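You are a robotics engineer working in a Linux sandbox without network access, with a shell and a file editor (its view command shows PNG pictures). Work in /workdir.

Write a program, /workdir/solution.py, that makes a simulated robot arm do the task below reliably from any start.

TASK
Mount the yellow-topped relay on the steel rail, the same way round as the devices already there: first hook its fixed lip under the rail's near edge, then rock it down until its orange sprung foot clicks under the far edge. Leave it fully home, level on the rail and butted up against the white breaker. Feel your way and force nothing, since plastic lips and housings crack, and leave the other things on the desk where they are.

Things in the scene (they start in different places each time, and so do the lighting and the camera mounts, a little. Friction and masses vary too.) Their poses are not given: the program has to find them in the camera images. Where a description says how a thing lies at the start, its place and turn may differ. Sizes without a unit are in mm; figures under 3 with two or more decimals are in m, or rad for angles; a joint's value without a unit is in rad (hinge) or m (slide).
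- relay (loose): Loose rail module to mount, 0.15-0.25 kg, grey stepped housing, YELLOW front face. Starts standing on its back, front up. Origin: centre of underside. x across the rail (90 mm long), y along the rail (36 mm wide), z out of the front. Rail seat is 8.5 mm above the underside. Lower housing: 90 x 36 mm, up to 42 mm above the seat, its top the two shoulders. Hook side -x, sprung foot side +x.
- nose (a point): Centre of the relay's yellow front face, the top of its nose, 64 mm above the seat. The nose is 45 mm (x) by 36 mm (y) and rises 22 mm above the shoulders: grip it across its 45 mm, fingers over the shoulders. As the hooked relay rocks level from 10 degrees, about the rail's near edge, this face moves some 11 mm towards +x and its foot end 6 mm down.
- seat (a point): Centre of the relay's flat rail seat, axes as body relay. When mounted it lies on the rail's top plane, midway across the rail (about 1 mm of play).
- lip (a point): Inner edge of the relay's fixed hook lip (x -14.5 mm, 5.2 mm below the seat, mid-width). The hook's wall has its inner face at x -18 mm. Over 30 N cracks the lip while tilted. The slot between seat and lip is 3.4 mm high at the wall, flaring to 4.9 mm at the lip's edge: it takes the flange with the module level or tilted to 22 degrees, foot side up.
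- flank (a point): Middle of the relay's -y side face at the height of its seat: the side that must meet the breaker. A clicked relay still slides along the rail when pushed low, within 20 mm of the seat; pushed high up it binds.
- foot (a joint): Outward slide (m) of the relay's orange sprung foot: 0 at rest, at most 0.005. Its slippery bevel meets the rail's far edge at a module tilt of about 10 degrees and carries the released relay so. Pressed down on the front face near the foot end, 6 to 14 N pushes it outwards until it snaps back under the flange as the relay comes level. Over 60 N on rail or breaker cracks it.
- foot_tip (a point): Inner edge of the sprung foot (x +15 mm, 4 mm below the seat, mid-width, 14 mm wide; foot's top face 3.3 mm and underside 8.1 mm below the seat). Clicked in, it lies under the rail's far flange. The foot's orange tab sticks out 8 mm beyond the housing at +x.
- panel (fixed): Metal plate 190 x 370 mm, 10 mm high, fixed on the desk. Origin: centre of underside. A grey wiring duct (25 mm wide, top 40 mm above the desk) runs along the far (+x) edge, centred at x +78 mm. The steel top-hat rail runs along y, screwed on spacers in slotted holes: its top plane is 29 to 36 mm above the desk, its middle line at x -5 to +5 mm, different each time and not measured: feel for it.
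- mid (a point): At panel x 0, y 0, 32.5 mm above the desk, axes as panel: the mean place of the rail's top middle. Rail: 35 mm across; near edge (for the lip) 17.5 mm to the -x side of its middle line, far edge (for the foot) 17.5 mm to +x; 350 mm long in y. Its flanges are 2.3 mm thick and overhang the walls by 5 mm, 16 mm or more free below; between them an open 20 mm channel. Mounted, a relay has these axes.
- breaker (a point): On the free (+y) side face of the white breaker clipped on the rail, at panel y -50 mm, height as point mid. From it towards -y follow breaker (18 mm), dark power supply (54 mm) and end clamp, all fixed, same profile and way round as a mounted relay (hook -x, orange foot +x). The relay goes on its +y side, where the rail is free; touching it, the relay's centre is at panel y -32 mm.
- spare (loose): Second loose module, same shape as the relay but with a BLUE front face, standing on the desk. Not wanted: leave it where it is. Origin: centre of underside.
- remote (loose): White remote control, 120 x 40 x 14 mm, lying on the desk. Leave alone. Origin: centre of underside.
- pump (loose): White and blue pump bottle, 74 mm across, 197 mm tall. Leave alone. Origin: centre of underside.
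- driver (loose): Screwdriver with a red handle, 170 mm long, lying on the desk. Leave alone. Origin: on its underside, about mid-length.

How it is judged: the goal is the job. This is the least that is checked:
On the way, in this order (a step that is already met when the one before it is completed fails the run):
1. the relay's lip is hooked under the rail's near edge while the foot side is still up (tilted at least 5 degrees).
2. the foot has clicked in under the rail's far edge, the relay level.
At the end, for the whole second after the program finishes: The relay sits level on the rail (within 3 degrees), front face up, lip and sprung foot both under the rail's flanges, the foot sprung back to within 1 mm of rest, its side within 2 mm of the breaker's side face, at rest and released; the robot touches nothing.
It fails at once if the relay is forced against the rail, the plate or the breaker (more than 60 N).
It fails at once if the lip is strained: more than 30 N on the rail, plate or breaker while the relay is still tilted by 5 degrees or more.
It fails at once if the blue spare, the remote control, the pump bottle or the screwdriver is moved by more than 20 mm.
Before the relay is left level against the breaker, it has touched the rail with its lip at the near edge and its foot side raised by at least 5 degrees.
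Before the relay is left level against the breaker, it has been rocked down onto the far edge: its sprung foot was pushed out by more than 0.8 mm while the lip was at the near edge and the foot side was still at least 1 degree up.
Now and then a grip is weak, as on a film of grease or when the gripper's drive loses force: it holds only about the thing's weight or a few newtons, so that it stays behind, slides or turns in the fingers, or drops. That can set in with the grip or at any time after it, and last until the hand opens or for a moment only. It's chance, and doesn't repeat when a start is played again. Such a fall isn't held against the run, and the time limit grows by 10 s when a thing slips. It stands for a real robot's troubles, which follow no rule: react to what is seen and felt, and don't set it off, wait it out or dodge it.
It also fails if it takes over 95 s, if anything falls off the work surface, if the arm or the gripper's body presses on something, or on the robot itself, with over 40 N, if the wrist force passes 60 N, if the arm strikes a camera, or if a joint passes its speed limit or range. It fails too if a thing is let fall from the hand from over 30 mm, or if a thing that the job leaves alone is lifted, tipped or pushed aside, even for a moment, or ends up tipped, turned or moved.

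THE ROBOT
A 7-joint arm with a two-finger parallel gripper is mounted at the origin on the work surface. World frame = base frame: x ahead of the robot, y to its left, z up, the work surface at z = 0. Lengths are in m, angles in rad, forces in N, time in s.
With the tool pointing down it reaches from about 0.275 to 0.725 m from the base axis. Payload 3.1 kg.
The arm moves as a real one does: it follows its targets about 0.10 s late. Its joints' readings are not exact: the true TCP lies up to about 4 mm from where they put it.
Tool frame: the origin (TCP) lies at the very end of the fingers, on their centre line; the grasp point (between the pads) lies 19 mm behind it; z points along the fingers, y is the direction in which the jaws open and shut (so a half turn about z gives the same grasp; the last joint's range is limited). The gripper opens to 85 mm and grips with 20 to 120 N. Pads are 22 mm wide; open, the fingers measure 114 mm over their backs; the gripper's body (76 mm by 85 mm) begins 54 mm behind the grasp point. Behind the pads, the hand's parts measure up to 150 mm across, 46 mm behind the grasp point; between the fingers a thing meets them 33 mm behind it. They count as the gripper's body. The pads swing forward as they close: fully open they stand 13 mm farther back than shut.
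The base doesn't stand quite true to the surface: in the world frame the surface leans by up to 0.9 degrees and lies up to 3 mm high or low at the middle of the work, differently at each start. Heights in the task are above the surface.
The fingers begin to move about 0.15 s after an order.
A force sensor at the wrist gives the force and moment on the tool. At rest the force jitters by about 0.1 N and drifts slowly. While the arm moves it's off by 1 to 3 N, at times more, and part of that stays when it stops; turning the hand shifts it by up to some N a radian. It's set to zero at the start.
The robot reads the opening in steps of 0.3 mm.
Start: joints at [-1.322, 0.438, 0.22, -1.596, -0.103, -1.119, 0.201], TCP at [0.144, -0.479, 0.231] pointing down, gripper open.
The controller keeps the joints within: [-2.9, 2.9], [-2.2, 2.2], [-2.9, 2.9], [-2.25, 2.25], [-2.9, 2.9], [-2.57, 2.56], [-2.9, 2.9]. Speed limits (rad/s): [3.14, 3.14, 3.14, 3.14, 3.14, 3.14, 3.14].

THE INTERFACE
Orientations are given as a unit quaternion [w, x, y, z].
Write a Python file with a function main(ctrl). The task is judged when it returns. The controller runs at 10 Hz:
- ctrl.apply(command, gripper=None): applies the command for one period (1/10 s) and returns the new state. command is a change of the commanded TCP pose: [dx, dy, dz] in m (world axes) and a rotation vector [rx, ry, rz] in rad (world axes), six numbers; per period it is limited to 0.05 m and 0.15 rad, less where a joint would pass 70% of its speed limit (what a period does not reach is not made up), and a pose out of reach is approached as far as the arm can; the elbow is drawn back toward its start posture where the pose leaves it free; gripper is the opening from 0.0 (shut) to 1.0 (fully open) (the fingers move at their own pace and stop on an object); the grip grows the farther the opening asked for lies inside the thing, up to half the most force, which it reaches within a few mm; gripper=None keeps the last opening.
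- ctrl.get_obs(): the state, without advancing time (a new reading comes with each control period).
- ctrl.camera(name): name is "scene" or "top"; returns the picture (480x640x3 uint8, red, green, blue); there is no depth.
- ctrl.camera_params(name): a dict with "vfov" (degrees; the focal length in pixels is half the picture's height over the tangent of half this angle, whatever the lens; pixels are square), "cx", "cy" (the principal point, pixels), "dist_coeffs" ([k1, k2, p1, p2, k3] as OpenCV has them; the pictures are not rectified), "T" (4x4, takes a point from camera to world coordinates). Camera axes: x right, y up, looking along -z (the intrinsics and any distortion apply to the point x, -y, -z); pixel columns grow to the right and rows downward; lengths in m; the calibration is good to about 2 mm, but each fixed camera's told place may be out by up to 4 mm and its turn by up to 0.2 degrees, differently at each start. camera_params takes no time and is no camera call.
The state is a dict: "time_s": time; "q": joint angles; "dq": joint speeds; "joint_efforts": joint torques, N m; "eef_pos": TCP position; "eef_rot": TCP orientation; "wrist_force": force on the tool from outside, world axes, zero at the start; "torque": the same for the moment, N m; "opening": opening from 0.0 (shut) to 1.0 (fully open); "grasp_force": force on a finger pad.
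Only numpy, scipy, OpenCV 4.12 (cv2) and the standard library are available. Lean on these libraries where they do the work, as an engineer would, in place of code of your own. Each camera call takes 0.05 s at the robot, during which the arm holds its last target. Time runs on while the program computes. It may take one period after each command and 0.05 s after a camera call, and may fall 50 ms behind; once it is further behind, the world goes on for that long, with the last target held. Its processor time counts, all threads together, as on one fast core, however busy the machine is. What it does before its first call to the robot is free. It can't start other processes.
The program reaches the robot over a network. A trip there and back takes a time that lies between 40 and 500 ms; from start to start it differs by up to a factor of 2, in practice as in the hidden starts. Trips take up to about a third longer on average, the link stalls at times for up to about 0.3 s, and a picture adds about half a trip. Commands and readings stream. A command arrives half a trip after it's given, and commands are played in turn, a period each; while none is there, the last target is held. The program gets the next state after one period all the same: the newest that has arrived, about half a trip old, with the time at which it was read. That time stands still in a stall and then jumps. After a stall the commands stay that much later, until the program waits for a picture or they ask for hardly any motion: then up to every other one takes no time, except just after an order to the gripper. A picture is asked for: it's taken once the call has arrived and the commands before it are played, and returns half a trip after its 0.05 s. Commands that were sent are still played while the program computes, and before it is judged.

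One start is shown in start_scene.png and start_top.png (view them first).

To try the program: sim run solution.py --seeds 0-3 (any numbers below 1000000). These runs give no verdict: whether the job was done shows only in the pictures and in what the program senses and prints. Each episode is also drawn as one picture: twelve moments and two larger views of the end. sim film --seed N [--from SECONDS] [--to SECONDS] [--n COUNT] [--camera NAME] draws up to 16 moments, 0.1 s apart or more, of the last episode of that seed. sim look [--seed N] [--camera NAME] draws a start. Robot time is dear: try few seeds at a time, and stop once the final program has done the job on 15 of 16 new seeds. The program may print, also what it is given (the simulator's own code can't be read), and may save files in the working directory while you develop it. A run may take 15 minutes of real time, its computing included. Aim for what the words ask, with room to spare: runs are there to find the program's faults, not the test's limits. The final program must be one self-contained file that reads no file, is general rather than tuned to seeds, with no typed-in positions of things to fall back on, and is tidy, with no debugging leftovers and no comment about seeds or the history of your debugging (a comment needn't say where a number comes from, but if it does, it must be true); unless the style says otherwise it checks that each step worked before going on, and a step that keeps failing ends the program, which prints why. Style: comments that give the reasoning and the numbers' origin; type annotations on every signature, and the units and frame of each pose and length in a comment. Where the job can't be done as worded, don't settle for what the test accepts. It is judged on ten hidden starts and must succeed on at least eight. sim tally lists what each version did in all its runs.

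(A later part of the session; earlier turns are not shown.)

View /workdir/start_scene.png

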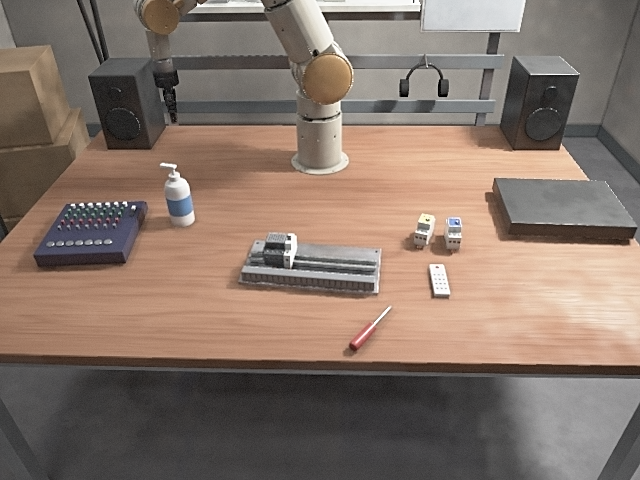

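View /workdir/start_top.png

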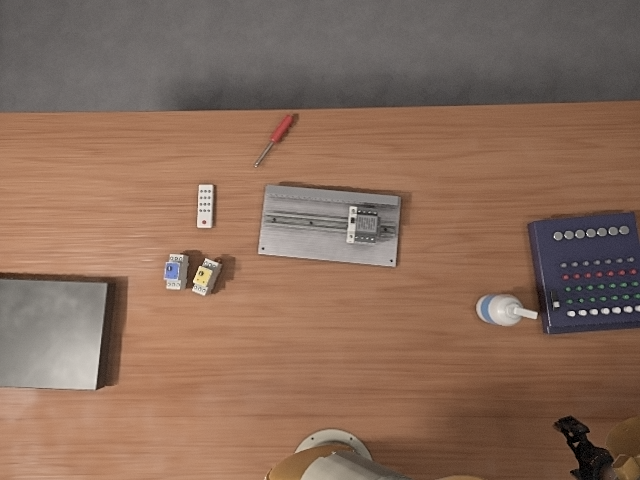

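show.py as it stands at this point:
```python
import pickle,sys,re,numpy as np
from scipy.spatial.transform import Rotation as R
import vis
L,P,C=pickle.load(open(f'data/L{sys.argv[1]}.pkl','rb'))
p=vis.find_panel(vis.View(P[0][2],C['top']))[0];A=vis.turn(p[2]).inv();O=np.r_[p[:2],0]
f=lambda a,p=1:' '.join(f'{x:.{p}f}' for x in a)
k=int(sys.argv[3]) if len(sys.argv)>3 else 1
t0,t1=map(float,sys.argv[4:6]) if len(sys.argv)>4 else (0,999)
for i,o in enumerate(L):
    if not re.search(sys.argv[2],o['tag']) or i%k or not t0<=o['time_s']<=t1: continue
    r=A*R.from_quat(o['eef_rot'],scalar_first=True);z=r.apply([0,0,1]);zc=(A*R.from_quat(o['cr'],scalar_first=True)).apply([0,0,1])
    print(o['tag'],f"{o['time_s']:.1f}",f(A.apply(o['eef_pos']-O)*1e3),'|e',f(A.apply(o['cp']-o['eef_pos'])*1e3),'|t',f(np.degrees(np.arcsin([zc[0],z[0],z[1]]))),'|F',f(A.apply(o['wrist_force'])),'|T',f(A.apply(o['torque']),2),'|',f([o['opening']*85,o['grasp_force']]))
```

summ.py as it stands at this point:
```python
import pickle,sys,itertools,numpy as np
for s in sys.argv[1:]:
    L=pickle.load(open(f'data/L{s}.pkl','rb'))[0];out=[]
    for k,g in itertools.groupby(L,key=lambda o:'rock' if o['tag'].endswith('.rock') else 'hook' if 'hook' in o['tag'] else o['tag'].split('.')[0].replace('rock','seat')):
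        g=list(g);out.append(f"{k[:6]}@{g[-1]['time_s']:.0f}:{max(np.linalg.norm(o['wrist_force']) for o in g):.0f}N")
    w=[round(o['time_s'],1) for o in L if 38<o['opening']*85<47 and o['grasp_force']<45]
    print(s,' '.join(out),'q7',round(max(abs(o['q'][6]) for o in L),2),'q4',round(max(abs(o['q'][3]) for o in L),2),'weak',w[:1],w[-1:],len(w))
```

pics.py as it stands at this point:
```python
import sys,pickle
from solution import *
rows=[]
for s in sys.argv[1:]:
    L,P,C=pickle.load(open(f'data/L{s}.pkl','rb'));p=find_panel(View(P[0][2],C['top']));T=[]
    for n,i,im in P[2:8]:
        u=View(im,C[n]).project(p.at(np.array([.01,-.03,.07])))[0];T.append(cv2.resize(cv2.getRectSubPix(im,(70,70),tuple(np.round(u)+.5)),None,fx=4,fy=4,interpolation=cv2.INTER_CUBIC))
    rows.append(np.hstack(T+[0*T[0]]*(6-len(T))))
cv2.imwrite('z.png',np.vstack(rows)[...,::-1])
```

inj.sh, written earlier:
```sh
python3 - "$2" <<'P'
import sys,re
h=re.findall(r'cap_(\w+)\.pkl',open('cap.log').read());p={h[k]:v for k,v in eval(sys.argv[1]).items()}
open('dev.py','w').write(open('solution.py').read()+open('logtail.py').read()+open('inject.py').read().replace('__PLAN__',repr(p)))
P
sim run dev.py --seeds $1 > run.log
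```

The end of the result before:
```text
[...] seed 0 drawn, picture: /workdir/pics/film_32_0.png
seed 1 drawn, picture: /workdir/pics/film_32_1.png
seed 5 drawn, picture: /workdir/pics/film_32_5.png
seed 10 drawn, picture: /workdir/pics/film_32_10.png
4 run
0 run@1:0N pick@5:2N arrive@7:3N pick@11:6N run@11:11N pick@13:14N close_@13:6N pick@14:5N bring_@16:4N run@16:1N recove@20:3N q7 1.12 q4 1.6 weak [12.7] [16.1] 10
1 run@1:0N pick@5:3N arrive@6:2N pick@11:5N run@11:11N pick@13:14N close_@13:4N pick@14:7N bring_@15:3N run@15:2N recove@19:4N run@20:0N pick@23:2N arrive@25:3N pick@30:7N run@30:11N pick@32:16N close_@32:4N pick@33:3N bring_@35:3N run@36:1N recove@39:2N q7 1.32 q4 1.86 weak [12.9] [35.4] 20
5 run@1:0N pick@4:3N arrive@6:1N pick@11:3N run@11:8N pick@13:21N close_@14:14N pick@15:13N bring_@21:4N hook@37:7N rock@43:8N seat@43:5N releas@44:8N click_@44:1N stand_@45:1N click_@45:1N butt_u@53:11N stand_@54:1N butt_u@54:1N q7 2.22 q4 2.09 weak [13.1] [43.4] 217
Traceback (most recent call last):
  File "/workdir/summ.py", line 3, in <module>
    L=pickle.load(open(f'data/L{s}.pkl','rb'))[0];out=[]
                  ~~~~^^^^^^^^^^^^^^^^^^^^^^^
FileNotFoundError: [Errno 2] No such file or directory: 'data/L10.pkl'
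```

```bash
cd /workdir; python3 show.py 1 . 1 13 15.6; python3 show.py 5 . 12 21 44; sim film --seed 10 --from 17.8 --to 40 --n 6; python3 - <<'E'
import pickle,cv2,numpy as np
cv2.imwrite('z.png',np.vstack([np.hstack([cv2.resize(x[2][160:380,100:520],None,fx=2,fy=2,interpolation=cv2.INTER_CUBIC) for x in pickle.load(open(f'data/L{s}.pkl','rb'))[1][-2:]]) for s in(0,1)])[...,::-1])
E
```

View /workdir/z.png

View /workdir/pics/part_2_10.png

```text
close_on_nose.settle 13.0 -66.5 343.6 52.9 |e -0.5 -0.1 -0.8 |t -0.0 0.1 0.0 |F 0.6 0.5 -1.4 |T 0.03 -0.05 0.01 | 44.6 7.5
close_on_nose.settle 13.1 -66.3 343.8 53.1 |e -0.7 -0.3 -1.0 |t -0.0 0.1 0.0 |F -0.0 0.7 -0.8 |T -0.02 0.04 0.02 | 43.8 45.9
close_on_nose.settle 13.2 -66.1 343.9 53.2 |e -0.8 -0.4 -1.0 |t -0.0 0.1 0.1 |F 0.8 0.8 3.6 |T 0.01 -0.07 0.02 | 43.6 62.0
close_on_nose.settle 13.3 -66.2 343.9 53.2 |e -0.8 -0.4 -1.0 |t -0.0 0.1 0.1 |F 0.9 0.8 1.8 |T 0.06 -0.12 0.02 | 43.6 61.7
close_on_nose.settle 13.4 -66.3 343.8 53.2 |e -0.7 -0.3 -1.0 |t -0.0 0.1 0.1 |F 0.6 0.8 0.4 |T 0.06 -0.09 0.01 | 43.6 61.7
pick.move 13.5 -66.4 343.8 53.2 |e -0.6 -0.3 1.5 |t -0.0 0.1 0.0 |F 0.6 1.1 -0.1 |T 0.08 -0.08 0.01 | 43.6 61.6
pick.move 13.6 -66.5 343.7 53.1 |e -0.5 -0.2 8.4 |t -0.0 0.1 0.0 |F -0.8 1.4 7.1 |T 0.26 0.24 0.01 | 43.6 62.3
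pick.move 13.7 -66.6 343.7 53.1 |e -0.4 -0.2 18.4 |t -0.0 0.0 0.0 |F 1.2 1.3 3.7 |T 0.30 -0.24 -0.00 | 43.6 61.9
pick.move 13.8 -69.3 342.4 53.6 |e 2.3 1.1 30.2 |t -0.0 -0.4 -0.2 |F 0.5 0.3 -3.4 |T 0.03 0.03 0.02 | 43.6 61.2
pick.move 13.9 -70.4 341.3 60.9 |e 3.4 2.2 36.2 |t -0.0 -0.5 -0.3 |F -0.1 0.4 -2.2 |T -0.02 0.02 0.01 | 43.6 61.2
pick.move 14.0 -68.8 343.0 72.6 |e 1.9 0.5 37.8 |t -0.0 -0.2 -0.2 |F 0.6 -0.1 -2.2 |T 0.01 -0.02 0.02 | 43.6 61.2
pick.move 14.1 -68.0 345.2 86.5 |e 1.1 -1.7 36.2 |t -0.0 -0.1 -0.1 |F 0.4 1.0 -1.6 |T 0.07 -0.01 0.00 | 43.6 61.2
pick.move 14.2 -67.7 344.6 101.4 |e 0.8 -1.1 31.4 |t -0.0 -0.0 -0.1 |F 0.0 0.3 -1.5 |T 0.02 0.00 0.02 | 44.3 26.8
pick.move 14.3 -67.6 344.5 113.5 |e 0.7 -1.0 26.1 |t -0.0 0.0 -0.1 |F 0.4 0.5 -1.5 |T 0.01 0.00 0.01 | 44.3 23.5
pick.move 14.4 -67.4 344.6 125.5 |e 0.5 -1.1 16.7 |t -0.0 0.1 -0.0 |F 0.2 1.2 -1.4 |T 0.02 0.00 -0.00 | 44.3 23.4
bring_to_rail.move 14.5 -67.1 344.4 134.8 |e 1.3 -3.4 7.3 |t -0.0 0.1 -0.0 |F 0.4 1.3 -1.9 |T 0.03 0.01 0.01 | 44.3 23.4
bring_to_rail.move 14.6 -66.8 344.0 140.6 |e 4.5 -10.1 1.5 |t -0.0 0.1 0.0 |F 0.4 0.9 -1.1 |T 0.02 -0.00 0.02 | 44.3 23.4
bring_to_rail.move 14.7 -66.8 343.4 142.2 |e 9.8 -20.9 -0.1 |t -0.0 0.0 0.0 |F 0.1 1.0 -1.6 |T 0.04 0.03 0.03 | 44.3 23.4
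bring_to_rail.move 14.8 -65.3 341.5 142.8 |e 14.7 -34.2 -0.7 |t -0.0 0.0 0.2 |F -0.4 1.5 -2.2 |T 0.12 0.05 0.03 | 44.3 23.3
bring_to_rail.move 14.9 -60.5 334.5 144.7 |e 17.1 -45.9 -2.6 |t -0.0 0.2 0.2 |F -0.0 1.5 -0.7 |T 0.12 0.03 0.03 | 44.3 21.9
bring_to_rail.move 15.0 -54.8 320.4 144.3 |e 18.6 -53.4 -2.2 |t -0.0 0.2 0.1 |F -0.2 0.3 -0.7 |T 0.04 0.03 0.00 | 44.3 18.8
bring_to_rail.move 15.1 -48.5 303.6 143.3 |e 19.2 -60.8 -1.1 |t -0.0 0.1 0.1 |F -0.1 0.3 -0.1 |T 0.04 0.02 0.02 | 39.2 0.0
bring_to_rail.move 15.2 -41.3 284.4 143.1 |e 18.0 -67.8 -1.0 |t -0.0 0.1 0.1 |F -0.6 0.5 -0.9 |T 0.04 -0.00 0.00 | 30.1 0.0
run.recover 15.3 -34.0 262.2 143.1 |e 10.7 -45.6 -1.0 |t -0.0 0.1 0.1 |F -0.1 1.5 -1.1 |T 0.05 0.00 0.02 | 30.1 0.0
recover.move 15.4 -26.8 235.4 143.0 |e 3.5 -18.9 4.6 |t -0.0 0.1 0.1 |F 0.9 -0.0 1.1 |T 0.04 0.00 0.01 | 30.1 0.0
recover.move 15.5 -22.6 213.7 142.9 |e -0.7 2.9 19.2 |t -0.0 0.1 -0.1 |F 1.4 -3.3 0.2 |T -0.33 -0.04 0.01 | 30.1 0.0
hook.settle 22.0 -28.7 -17.7 88.0 |e 1.0 -0.0 1.7 |t 19.0 18.8 0.1 |F -0.3 -0.0 -2.3 |T 0.02 0.52 -0.01 | 44.6 10.8
hook.touch 23.2 -27.6 -17.9 88.2 |e -0.1 0.2 -1.1 |t 19.0 19.1 0.0 |F -0.3 -0.2 -2.5 |T 0.03 0.50 0.01 | 44.8 3.0
hook.touch 24.4 -27.8 -17.8 85.4 |e 0.1 0.2 -0.7 |t 19.0 19.0 0.0 |F -0.2 0.1 -2.3 |T 0.02 0.49 -0.01 | 44.8 3.0
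hook.touch 25.6 -27.8 -17.8 82.8 |e 0.1 0.2 -0.6 |t 19.0 19.0 0.0 |F -0.1 -0.0 -2.6 |T 0.02 0.48 0.02 | 44.8 3.0
hook.touch 26.8 -27.8 -17.8 80.3 |e 0.1 0.2 -0.6 |t 19.0 19.0 0.0 |F -0.1 -0.1 -2.2 |T 0.01 0.49 -0.00 | 44.8 3.0
hook.touch 28.0 -27.8 -17.8 77.8 |e 0.1 0.2 -0.6 |t 19.0 19.0 0.0 |F -0.3 -0.1 -1.9 |T 0.02 0.50 0.01 | 44.8 3.0
hook.touch 29.2 -27.8 -17.8 75.2 |e 0.1 0.2 -0.6 |t 19.0 19.0 0.0 |F -0.3 0.0 -2.3 |T 0.02 0.47 0.01 | 44.8 3.0
hook.touch 30.4 -27.8 -17.9 72.7 |e 0.1 0.2 -0.7 |t 19.0 19.0 0.0 |F 0.1 0.1 -2.3 |T 0.02 0.49 0.01 | 44.8 3.0
run.hook 31.6 -27.4 -18.2 70.6 |e -0.3 0.1 0.8 |t 19.0 19.1 0.0 |F -0.4 -0.7 0.4 |T -0.09 0.33 -0.05 | 44.8 0.4
hook.touch 32.8 -25.2 -18.3 72.0 |e 1.3 0.2 0.7 |t 19.0 19.0 0.1 |F 0.1 -0.2 -2.6 |T 0.02 0.49 0.00 | 44.8 1.5
hook.touch 34.0 -20.8 -18.4 74.6 |e 0.6 0.3 -0.7 |t 19.0 19.1 0.0 |F -0.3 -0.1 -2.1 |T 0.00 0.49 0.00 | 44.8 1.5
hook.touch 35.2 -17.7 -18.4 74.9 |e 1.2 0.3 0.4 |t 19.0 19.0 0.0 |F -0.5 -0.2 -2.4 |T 0.00 0.51 -0.01 | 44.8 1.5
hook.touch 36.4 -14.4 -18.7 76.0 |e 1.7 0.6 0.5 |t 19.0 19.0 0.0 |F -0.6 0.0 -3.6 |T 0.03 0.69 -0.00 | 44.8 2.6
click_in.rock 37.6 -12.3 -16.5 76.0 |e -0.1 -1.7 0.0 |t 16.7 18.0 0.2 |F -3.4 -0.3 -3.6 |T 0.02 1.31 0.01 | 44.8 8.6
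click_in.rock 38.8 -10.4 -19.9 75.8 |e 1.7 1.7 -0.3 |t 12.2 13.4 -0.1 |F -0.6 -0.5 -2.5 |T -0.00 0.35 -0.00 | 44.8 7.9
click_in.rock 40.0 -6.4 -18.4 74.8 |e 1.6 0.2 -0.1 |t 7.6 8.8 0.0 |F -0.6 0.3 0.9 |T 0.07 0.17 0.03 | 44.8 1.9
click_in.rock 41.2 -2.3 -18.4 73.8 |e 1.0 0.2 -0.3 |t 3.0 4.3 0.0 |F -0.0 -0.3 -2.1 |T -0.02 0.05 0.02 | 44.8 1.4
click_in.rock 42.4 0.5 -18.4 72.8 |e 0.6 0.2 -0.1 |t 0.1 0.6 0.0 |F -0.3 -0.0 -1.1 |T 0.07 0.08 -0.01 | 44.8 1.1
click_in.move 43.6 1.5 -18.7 72.6 |e -0.4 0.2 6.9 |t -0.0 -0.0 0.1 |F -0.0 -0.1 -0.2 |T -0.00 0.00 -0.01 | 56.1 0.0
picture: /workdir/pics/part_2_10.png
```

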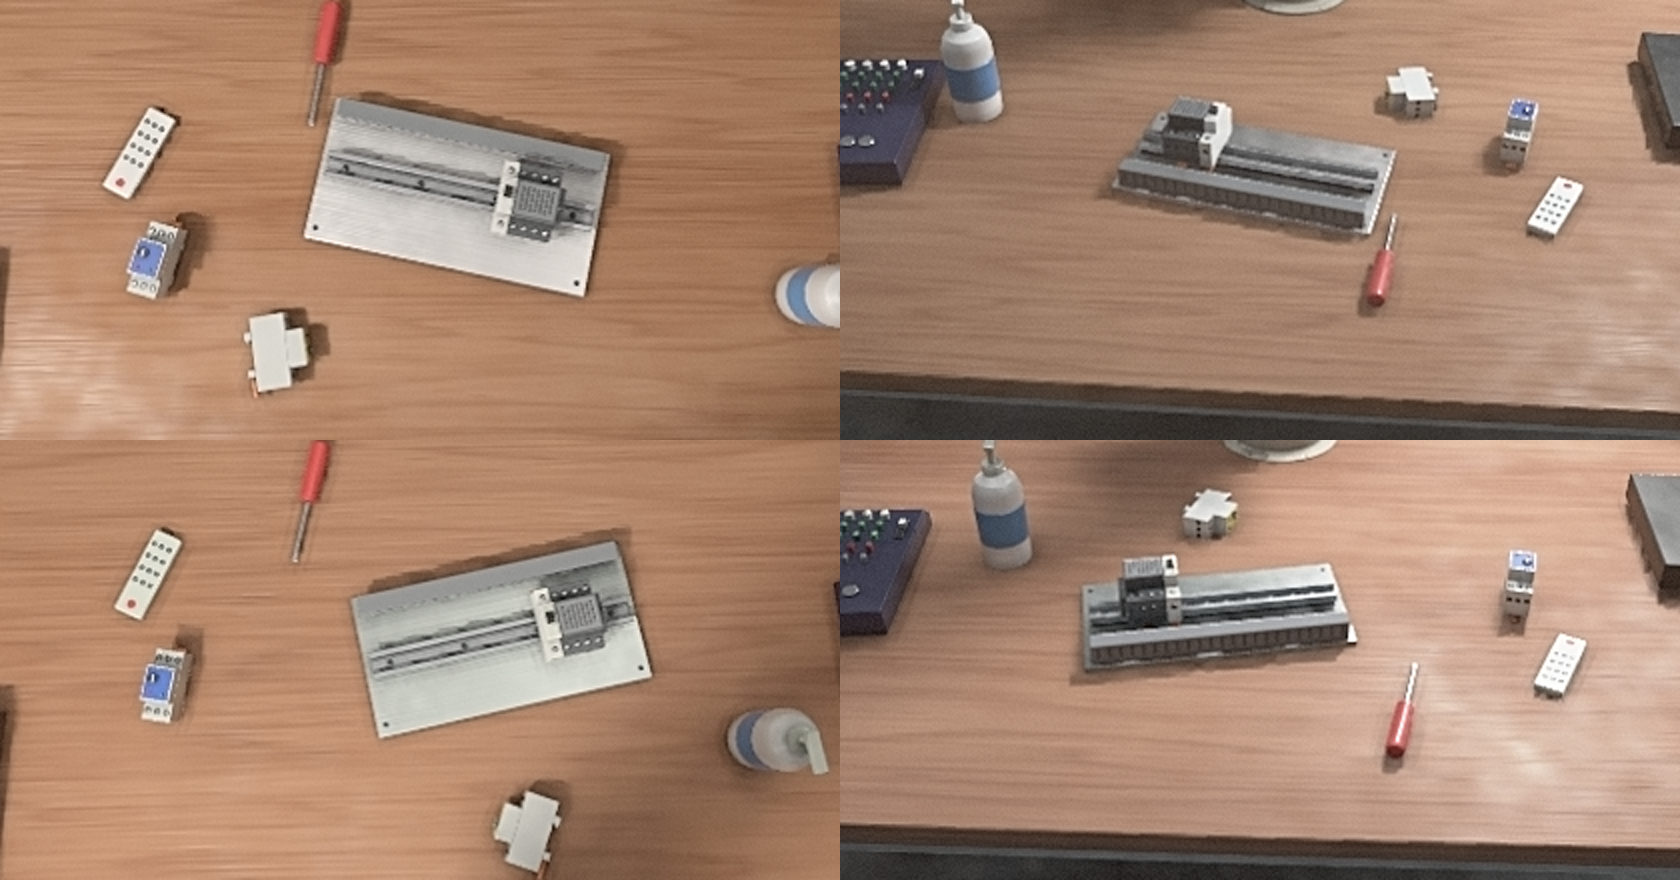

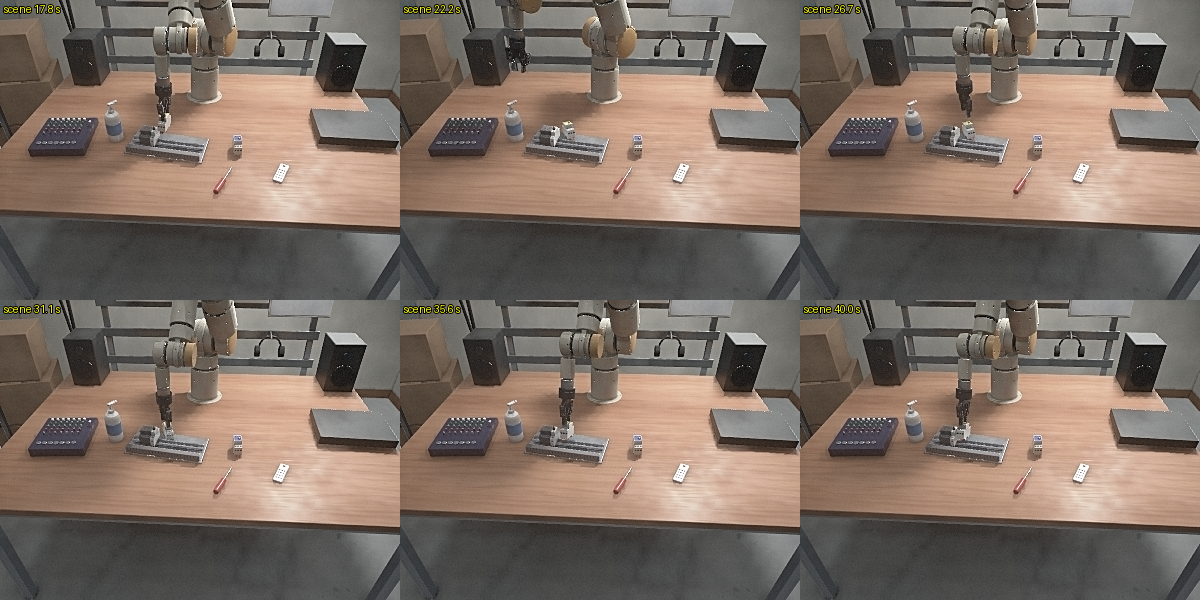

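```bash
cd /workdir; cat >> logtail.py <<'E'
_rec=Job.recover
def _r(s,*a):
    _save(s.arm.ctrl)
    if s.arm.obs['time_s']>55: raise StepFailed('test ends: no time left')
    _rec(s,*a);print('DBG refound',s.panel.local(s.nose.pos),(s.panel.rot.inv()*s.nose.rot).as_rotvec(degrees=True))
Job.recover=_r
E
bash inj.sh 4,10 "{4:('bring_to_rail',43,12,45.1),10:('bring_to_rail',36,5,47)}"; python3 summ.py 4 10; python3 pics.py 4 10; python3 show.py 10 'close' 1 22 40;python3 show.py 10 'rock' 2
```

View /workdir/z.png

```text
seed 4: ran (55.12 s, 0.05 s of it while the program computed)
  peaks : {'wrist_N': 18.75, 'joint_speed': 0.32}
    INJECT 18.9167
    DBG tab [0.0058 0.009  0.0042] 0.013187625476631826
    DBG edge [-0.004   0.0001  0.0071] 35.35
    DBG seated [-0.0003  0.0001  0.    ] 41.4417
    DBG nose [0.0006 0.0085] 3.6826097656339885
    DBG nose [ 0.0006 -0.    ] 1.7728732205624973
    The relay is clicked in and butted against the breaker.
seed 10: ran (71.98 s, 0.06 s of it while the program computed)
  peaks : {'wrist_N': 17.95, 'joint_speed': 0.39}
    INJECT 17.85
    Attempt 1 failed at 19 s: the relay slipped out of the fingers.
    DBG refound [-0.0776 -0.0184  0.0796] [ 0.      0.     36.6084]
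    DBG tab [0.0018 0.001  0.0052] 0.0003768335208734208
    DBG edge [-0.0016  0.0001 -0.0045] 54.0083
    DBG seated [-0.0003 -0.0001 -0.0008] 60.4
    DBG nose [-0.0011  0.0091] 1.6385325050464774
    DBG nose [-0.0003 -0.0003] 0.3169945641952585
    The relay is clicked in and butted against the breaker.
seed 4 drawn, picture: /workdir/pics/film_34_4.png
seed 10 drawn, picture: /workdir/pics/film_34_10.png
2 run
4 run@1:0N pick@4:2N arrive@6:2N pick@11:4N run@11:9N pick@13:19N close_@14:16N pick@15:6N bring_@22:4N hook@35:11N rock@41:14N seat@42:5N releas@42:8N click_@42:1N stand_@43:2N click_@44:0N butt_u@53:10N stand_@53:2N butt_u@53:1N q7 2.35 q4 2.0 weak [13.4] [20.4] 12
10 run@1:0N pick@5:3N arrive@7:2N pick@11:4N run@11:9N pick@13:17N close_@13:4N pick@14:10N bring_@19:3N _r@19:1N recove@23:2N run@24:0N pick@26:2N arrive@28:1N pick@32:5N run@32:10N pick@33:18N close_@34:10N pick@35:7N bring_@40:4N hook@54:14N rock@60:8N seat@61:11N releas@61:14N click_@61:1N stand_@62:1N click_@62:1N butt_u@69:12N stand_@70:3N butt_u@70:1N q7 2.26 q4 2.05 weak [13.0] [33.7] 11
pick.close_on_nose 32.7 -77.4 -17.4 62.1 |e -0.2 -0.9 0.3 |t -0.0 -0.0 0.0 |F -0.3 -0.3 -0.2 |T 0.01 -0.01 0.01 | 72.1 0.0
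pick.close_on_nose 32.9 -77.3 -17.3 62.2 |e -0.3 -1.0 0.2 |t -0.0 0.0 0.0 |F -0.5 -0.2 0.0 |T 0.03 0.00 -0.00 | 72.1 0.0
pick.close_on_nose 33.0 -77.4 -17.8 62.2 |e -0.2 -0.5 0.2 |t -0.0 0.0 0.0 |F -0.6 -0.5 0.0 |T 0.01 0.02 0.02 | 72.1 0.0
pick.close_on_nose 33.1 -77.4 -18.0 62.2 |e -0.2 -0.3 0.2 |t -0.0 0.0 0.0 |F -0.4 -0.4 0.0 |T 0.01 0.02 0.01 | 72.1 0.0
pick.close_on_nose 33.2 -77.4 -18.1 62.2 |e -0.2 -0.2 0.2 |t -0.0 0.0 0.0 |F -0.5 -0.2 -0.4 |T 0.01 0.00 0.01 | 70.6 0.0
pick.close_on_nose 33.3 -77.4 -18.2 62.2 |e -0.2 -0.2 0.2 |t -0.0 0.0 0.0 |F -0.4 -0.3 -0.2 |T 0.01 0.00 0.01 | 56.6 0.0
pick.close_on_nose 33.4 -77.4 -18.2 62.2 |e -0.2 -0.2 0.2 |t -0.0 0.0 0.0 |F -1.1 0.0 1.9 |T 0.21 -0.21 0.03 | 49.7 1.1
close_on_nose.settle 33.5 -77.3 -18.1 62.2 |e -0.4 -0.2 0.1 |t -0.0 0.0 0.0 |F 0.3 -0.1 0.1 |T 0.05 -0.12 0.01 | 46.9 0.2
close_on_nose.settle 33.6 -77.3 -18.1 62.2 |e -0.4 -0.2 0.1 |t -0.0 0.0 0.0 |F 0.6 -0.4 -0.1 |T 0.00 -0.07 0.01 | 45.1 0.0
close_on_nose.settle 33.7 -77.2 -18.2 62.4 |e -0.4 -0.1 -0.0 |t -0.0 0.0 0.0 |F -0.5 0.3 6.9 |T 0.17 0.43 0.01 | 44.1 38.6
close_on_nose.settle 33.8 -77.0 -18.3 62.5 |e -0.6 -0.0 -0.1 |t -0.0 0.1 0.0 |F -0.5 0.6 10.0 |T 0.25 0.13 0.01 | 43.6 59.7
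close_on_nose.settle 33.9 -77.0 -18.3 62.5 |e -0.6 0.0 -0.2 |t -0.0 0.1 0.0 |F -0.2 0.1 6.2 |T 0.09 0.08 0.01 | 43.6 61.3
click_in.rock 54.2 -10.7 -21.3 77.3 |e -0.1 -0.1 0.2 |t 18.2 18.8 0.0 |F -6.9 -0.9 -2.9 |T -0.25 2.14 -0.02 | 43.6 61.5
click_in.rock 54.4 -10.8 -21.2 77.3 |e 0.3 -0.3 0.2 |t 17.5 18.8 0.0 |F -3.5 -0.8 -3.6 |T -0.20 1.39 -0.02 | 43.6 61.3
click_in.rock 54.6 -10.2 -20.1 77.1 |e 0.2 -1.4 0.3 |t 16.7 18.0 0.1 |F -3.0 -0.8 -2.5 |T -0.17 1.21 0.01 | 43.6 61.4
click_in.rock 54.8 -9.6 -19.7 77.0 |e 0.2 -1.8 0.3 |t 16.0 17.3 0.1 |F -2.4 0.5 -3.3 |T 0.06 1.00 0.05 | 43.6 61.4
click_in.rock 55.0 -9.1 -20.7 77.2 |e 0.2 -0.8 0.0 |t 15.2 16.6 0.1 |F -1.5 0.2 -2.5 |T 0.09 0.81 0.03 | 43.6 61.4
click_in.rock 55.2 -8.6 -21.4 77.4 |e 0.4 -0.0 -0.2 |t 14.4 15.8 0.0 |F -1.1 -0.4 -2.2 |T 0.05 0.57 0.00 | 43.6 61.5
click_in.rock 55.4 -8.4 -22.4 77.5 |e 0.7 1.0 -0.4 |t 13.7 15.0 -0.1 |F -0.2 0.1 -2.3 |T 0.01 0.36 0.01 | 43.6 61.5
click_in.rock 55.6 -7.8 -21.0 77.1 |e 0.8 -0.4 -0.2 |t 12.9 14.2 -0.0 |F -0.2 0.1 -1.8 |T 0.03 0.35 0.00 | 43.6 61.5
click_in.rock 55.8 -7.0 -19.5 76.9 |e 0.6 -1.9 -0.0 |t 12.2 13.5 0.1 |F -0.5 -0.0 -2.1 |T -0.00 0.35 0.02 | 43.6 61.5
click_in.rock 56.0 -6.5 -20.0 76.7 |e 0.7 -1.4 0.0 |t 11.4 12.7 0.0 |F 0.2 -0.2 -2.1 |T 0.02 0.33 0.01 | 43.6 61.5
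click_in.rock 56.2 -6.0 -21.0 76.6 |e 0.9 -0.4 0.0 |t 10.6 11.9 0.0 |F 0.2 -0.0 -2.0 |T 0.01 0.31 -0.00 | 43.6 61.5
click_in.rock 56.4 -5.4 -21.2 76.5 |e 0.9 -0.2 0.0 |t 9.9 11.2 0.0 |F -0.2 -0.2 -2.3 |T 0.00 0.29 0.01 | 43.6 61.5
click_in.rock 56.6 -4.6 -21.3 76.5 |e 0.7 -0.2 -0.1 |t 9.1 10.4 0.0 |F 0.0 -0.1 -1.5 |T 0.00 0.17 0.00 | 43.6 61.5
click_in.rock 56.8 -3.8 -21.3 76.4 |e 0.5 -0.2 -0.2 |t 8.4 9.7 0.0 |F 0.6 0.3 -0.4 |T 0.02 -0.02 0.01 | 43.6 61.7
click_in.rock 57.0 -3.1 -21.3 76.4 |e 0.5 -0.1 -0.4 |t 7.6 9.0 0.0 |F 0.6 0.1 1.6 |T 0.05 -0.15 0.04 | 43.6 61.9
click_in.rock 57.2 -2.5 -21.3 76.2 |e 0.5 -0.1 -0.3 |t 6.8 8.2 0.0 |F 0.6 0.1 3.0 |T 0.08 -0.26 0.03 | 43.6 62.1
click_in.rock 57.4 -1.9 -21.3 76.1 |e 0.6 -0.1 -0.4 |t 6.1 7.4 0.0 |F 0.3 0.3 6.0 |T 0.11 -0.32 0.04 | 43.6 62.4
click_in.rock 57.6 -1.3 -21.1 75.5 |e 0.7 -0.3 0.0 |t 5.3 6.7 0.0 |F 3.0 -0.4 0.5 |T 0.00 -0.65 -0.00 | 43.6 61.8
click_in.rock 57.8 -0.8 -21.1 75.5 |e 0.9 -0.3 -0.1 |t 4.6 5.9 0.0 |F 2.5 0.0 0.4 |T 0.05 -0.68 -0.00 | 43.6 61.8
click_in.rock 58.0 -0.1 -21.2 75.3 |e 1.0 -0.2 -0.1 |t 3.8 5.1 0.0 |F 2.7 0.1 0.6 |T 0.06 -0.75 0.01 | 43.6 61.8
click_in.rock 58.2 0.3 -21.1 74.9 |e 1.2 -0.3 0.1 |t 3.0 4.3 0.0 |F 3.1 -0.2 -1.6 |T 0.02 -0.75 -0.01 | 43.6 61.6
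click_in.rock 58.4 1.1 -21.2 74.8 |e 1.2 -0.2 -0.1 |t 2.3 3.6 0.0 |F 3.1 -0.2 -1.5 |T 0.04 -0.74 0.01 | 43.6 61.6
click_in.rock 58.6 1.8 -21.2 74.6 |e 1.2 -0.2 -0.1 |t 1.7 2.8 0.0 |F 2.6 0.0 -2.1 |T 0.03 -0.66 0.01 | 43.6 61.5
click_in.rock 58.8 2.4 -21.2 74.4 |e 1.1 -0.2 0.0 |t 1.2 2.1 0.0 |F 2.0 -0.0 -1.7 |T 0.05 -0.52 0.01 | 43.6 61.5
click_in.rock 59.0 2.8 -21.1 74.0 |e 1.1 -0.3 0.3 |t 0.8 1.5 0.0 |F 2.4 0.1 -4.3 |T 0.01 -0.49 -0.00 | 43.6 62.7
click_in.rock 59.2 2.9 -21.2 73.9 |e 1.4 -0.2 0.2 |t 0.4 1.0 0.0 |F 0.0 0.1 -4.3 |T 0.02 -0.03 0.00 | 43.6 62.5
click_in.rock 59.4 3.5 -21.4 73.9 |e 1.0 -0.0 0.1 |t 0.1 0.6 0.0 |F -1.0 0.1 -2.9 |T -0.00 0.20 0.02 | 43.6 62.7
click_in.rock 59.6 3.8 -21.4 73.8 |e 0.8 -0.0 0.1 |t -0.0 0.3 0.0 |F -2.1 -0.1 -1.6 |T 0.01 0.56 0.04 | 43.6 63.0
rock.touch 59.8 4.0 -21.3 73.7 |e 0.6 -0.0 0.1 |t -0.0 0.0 0.0 |F -3.4 -0.4 -1.8 |T -0.03 0.82 0.06 | 43.6 63.0
rock.touch 60.0 4.1 -21.3 73.5 |e 0.5 -0.0 0.1 |t -0.0 -0.1 0.0 |F -4.7 -0.4 -1.3 |T -0.01 1.23 0.09 | 43.6 63.0
rock.touch 60.2 4.2 -21.4 73.3 |e 0.4 0.0 0.2 |t -0.0 -0.1 0.0 |F -7.1 -0.2 -0.7 |T 0.06 1.83 0.11 | 43.6 63.1
rock.touch 60.4 4.3 -21.5 73.2 |e 0.3 0.1 0.2 |t -0.0 -0.1 0.0 |F -9.7 0.7 2.3 |T 0.24 2.53 0.12 | 43.6 63.5
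```

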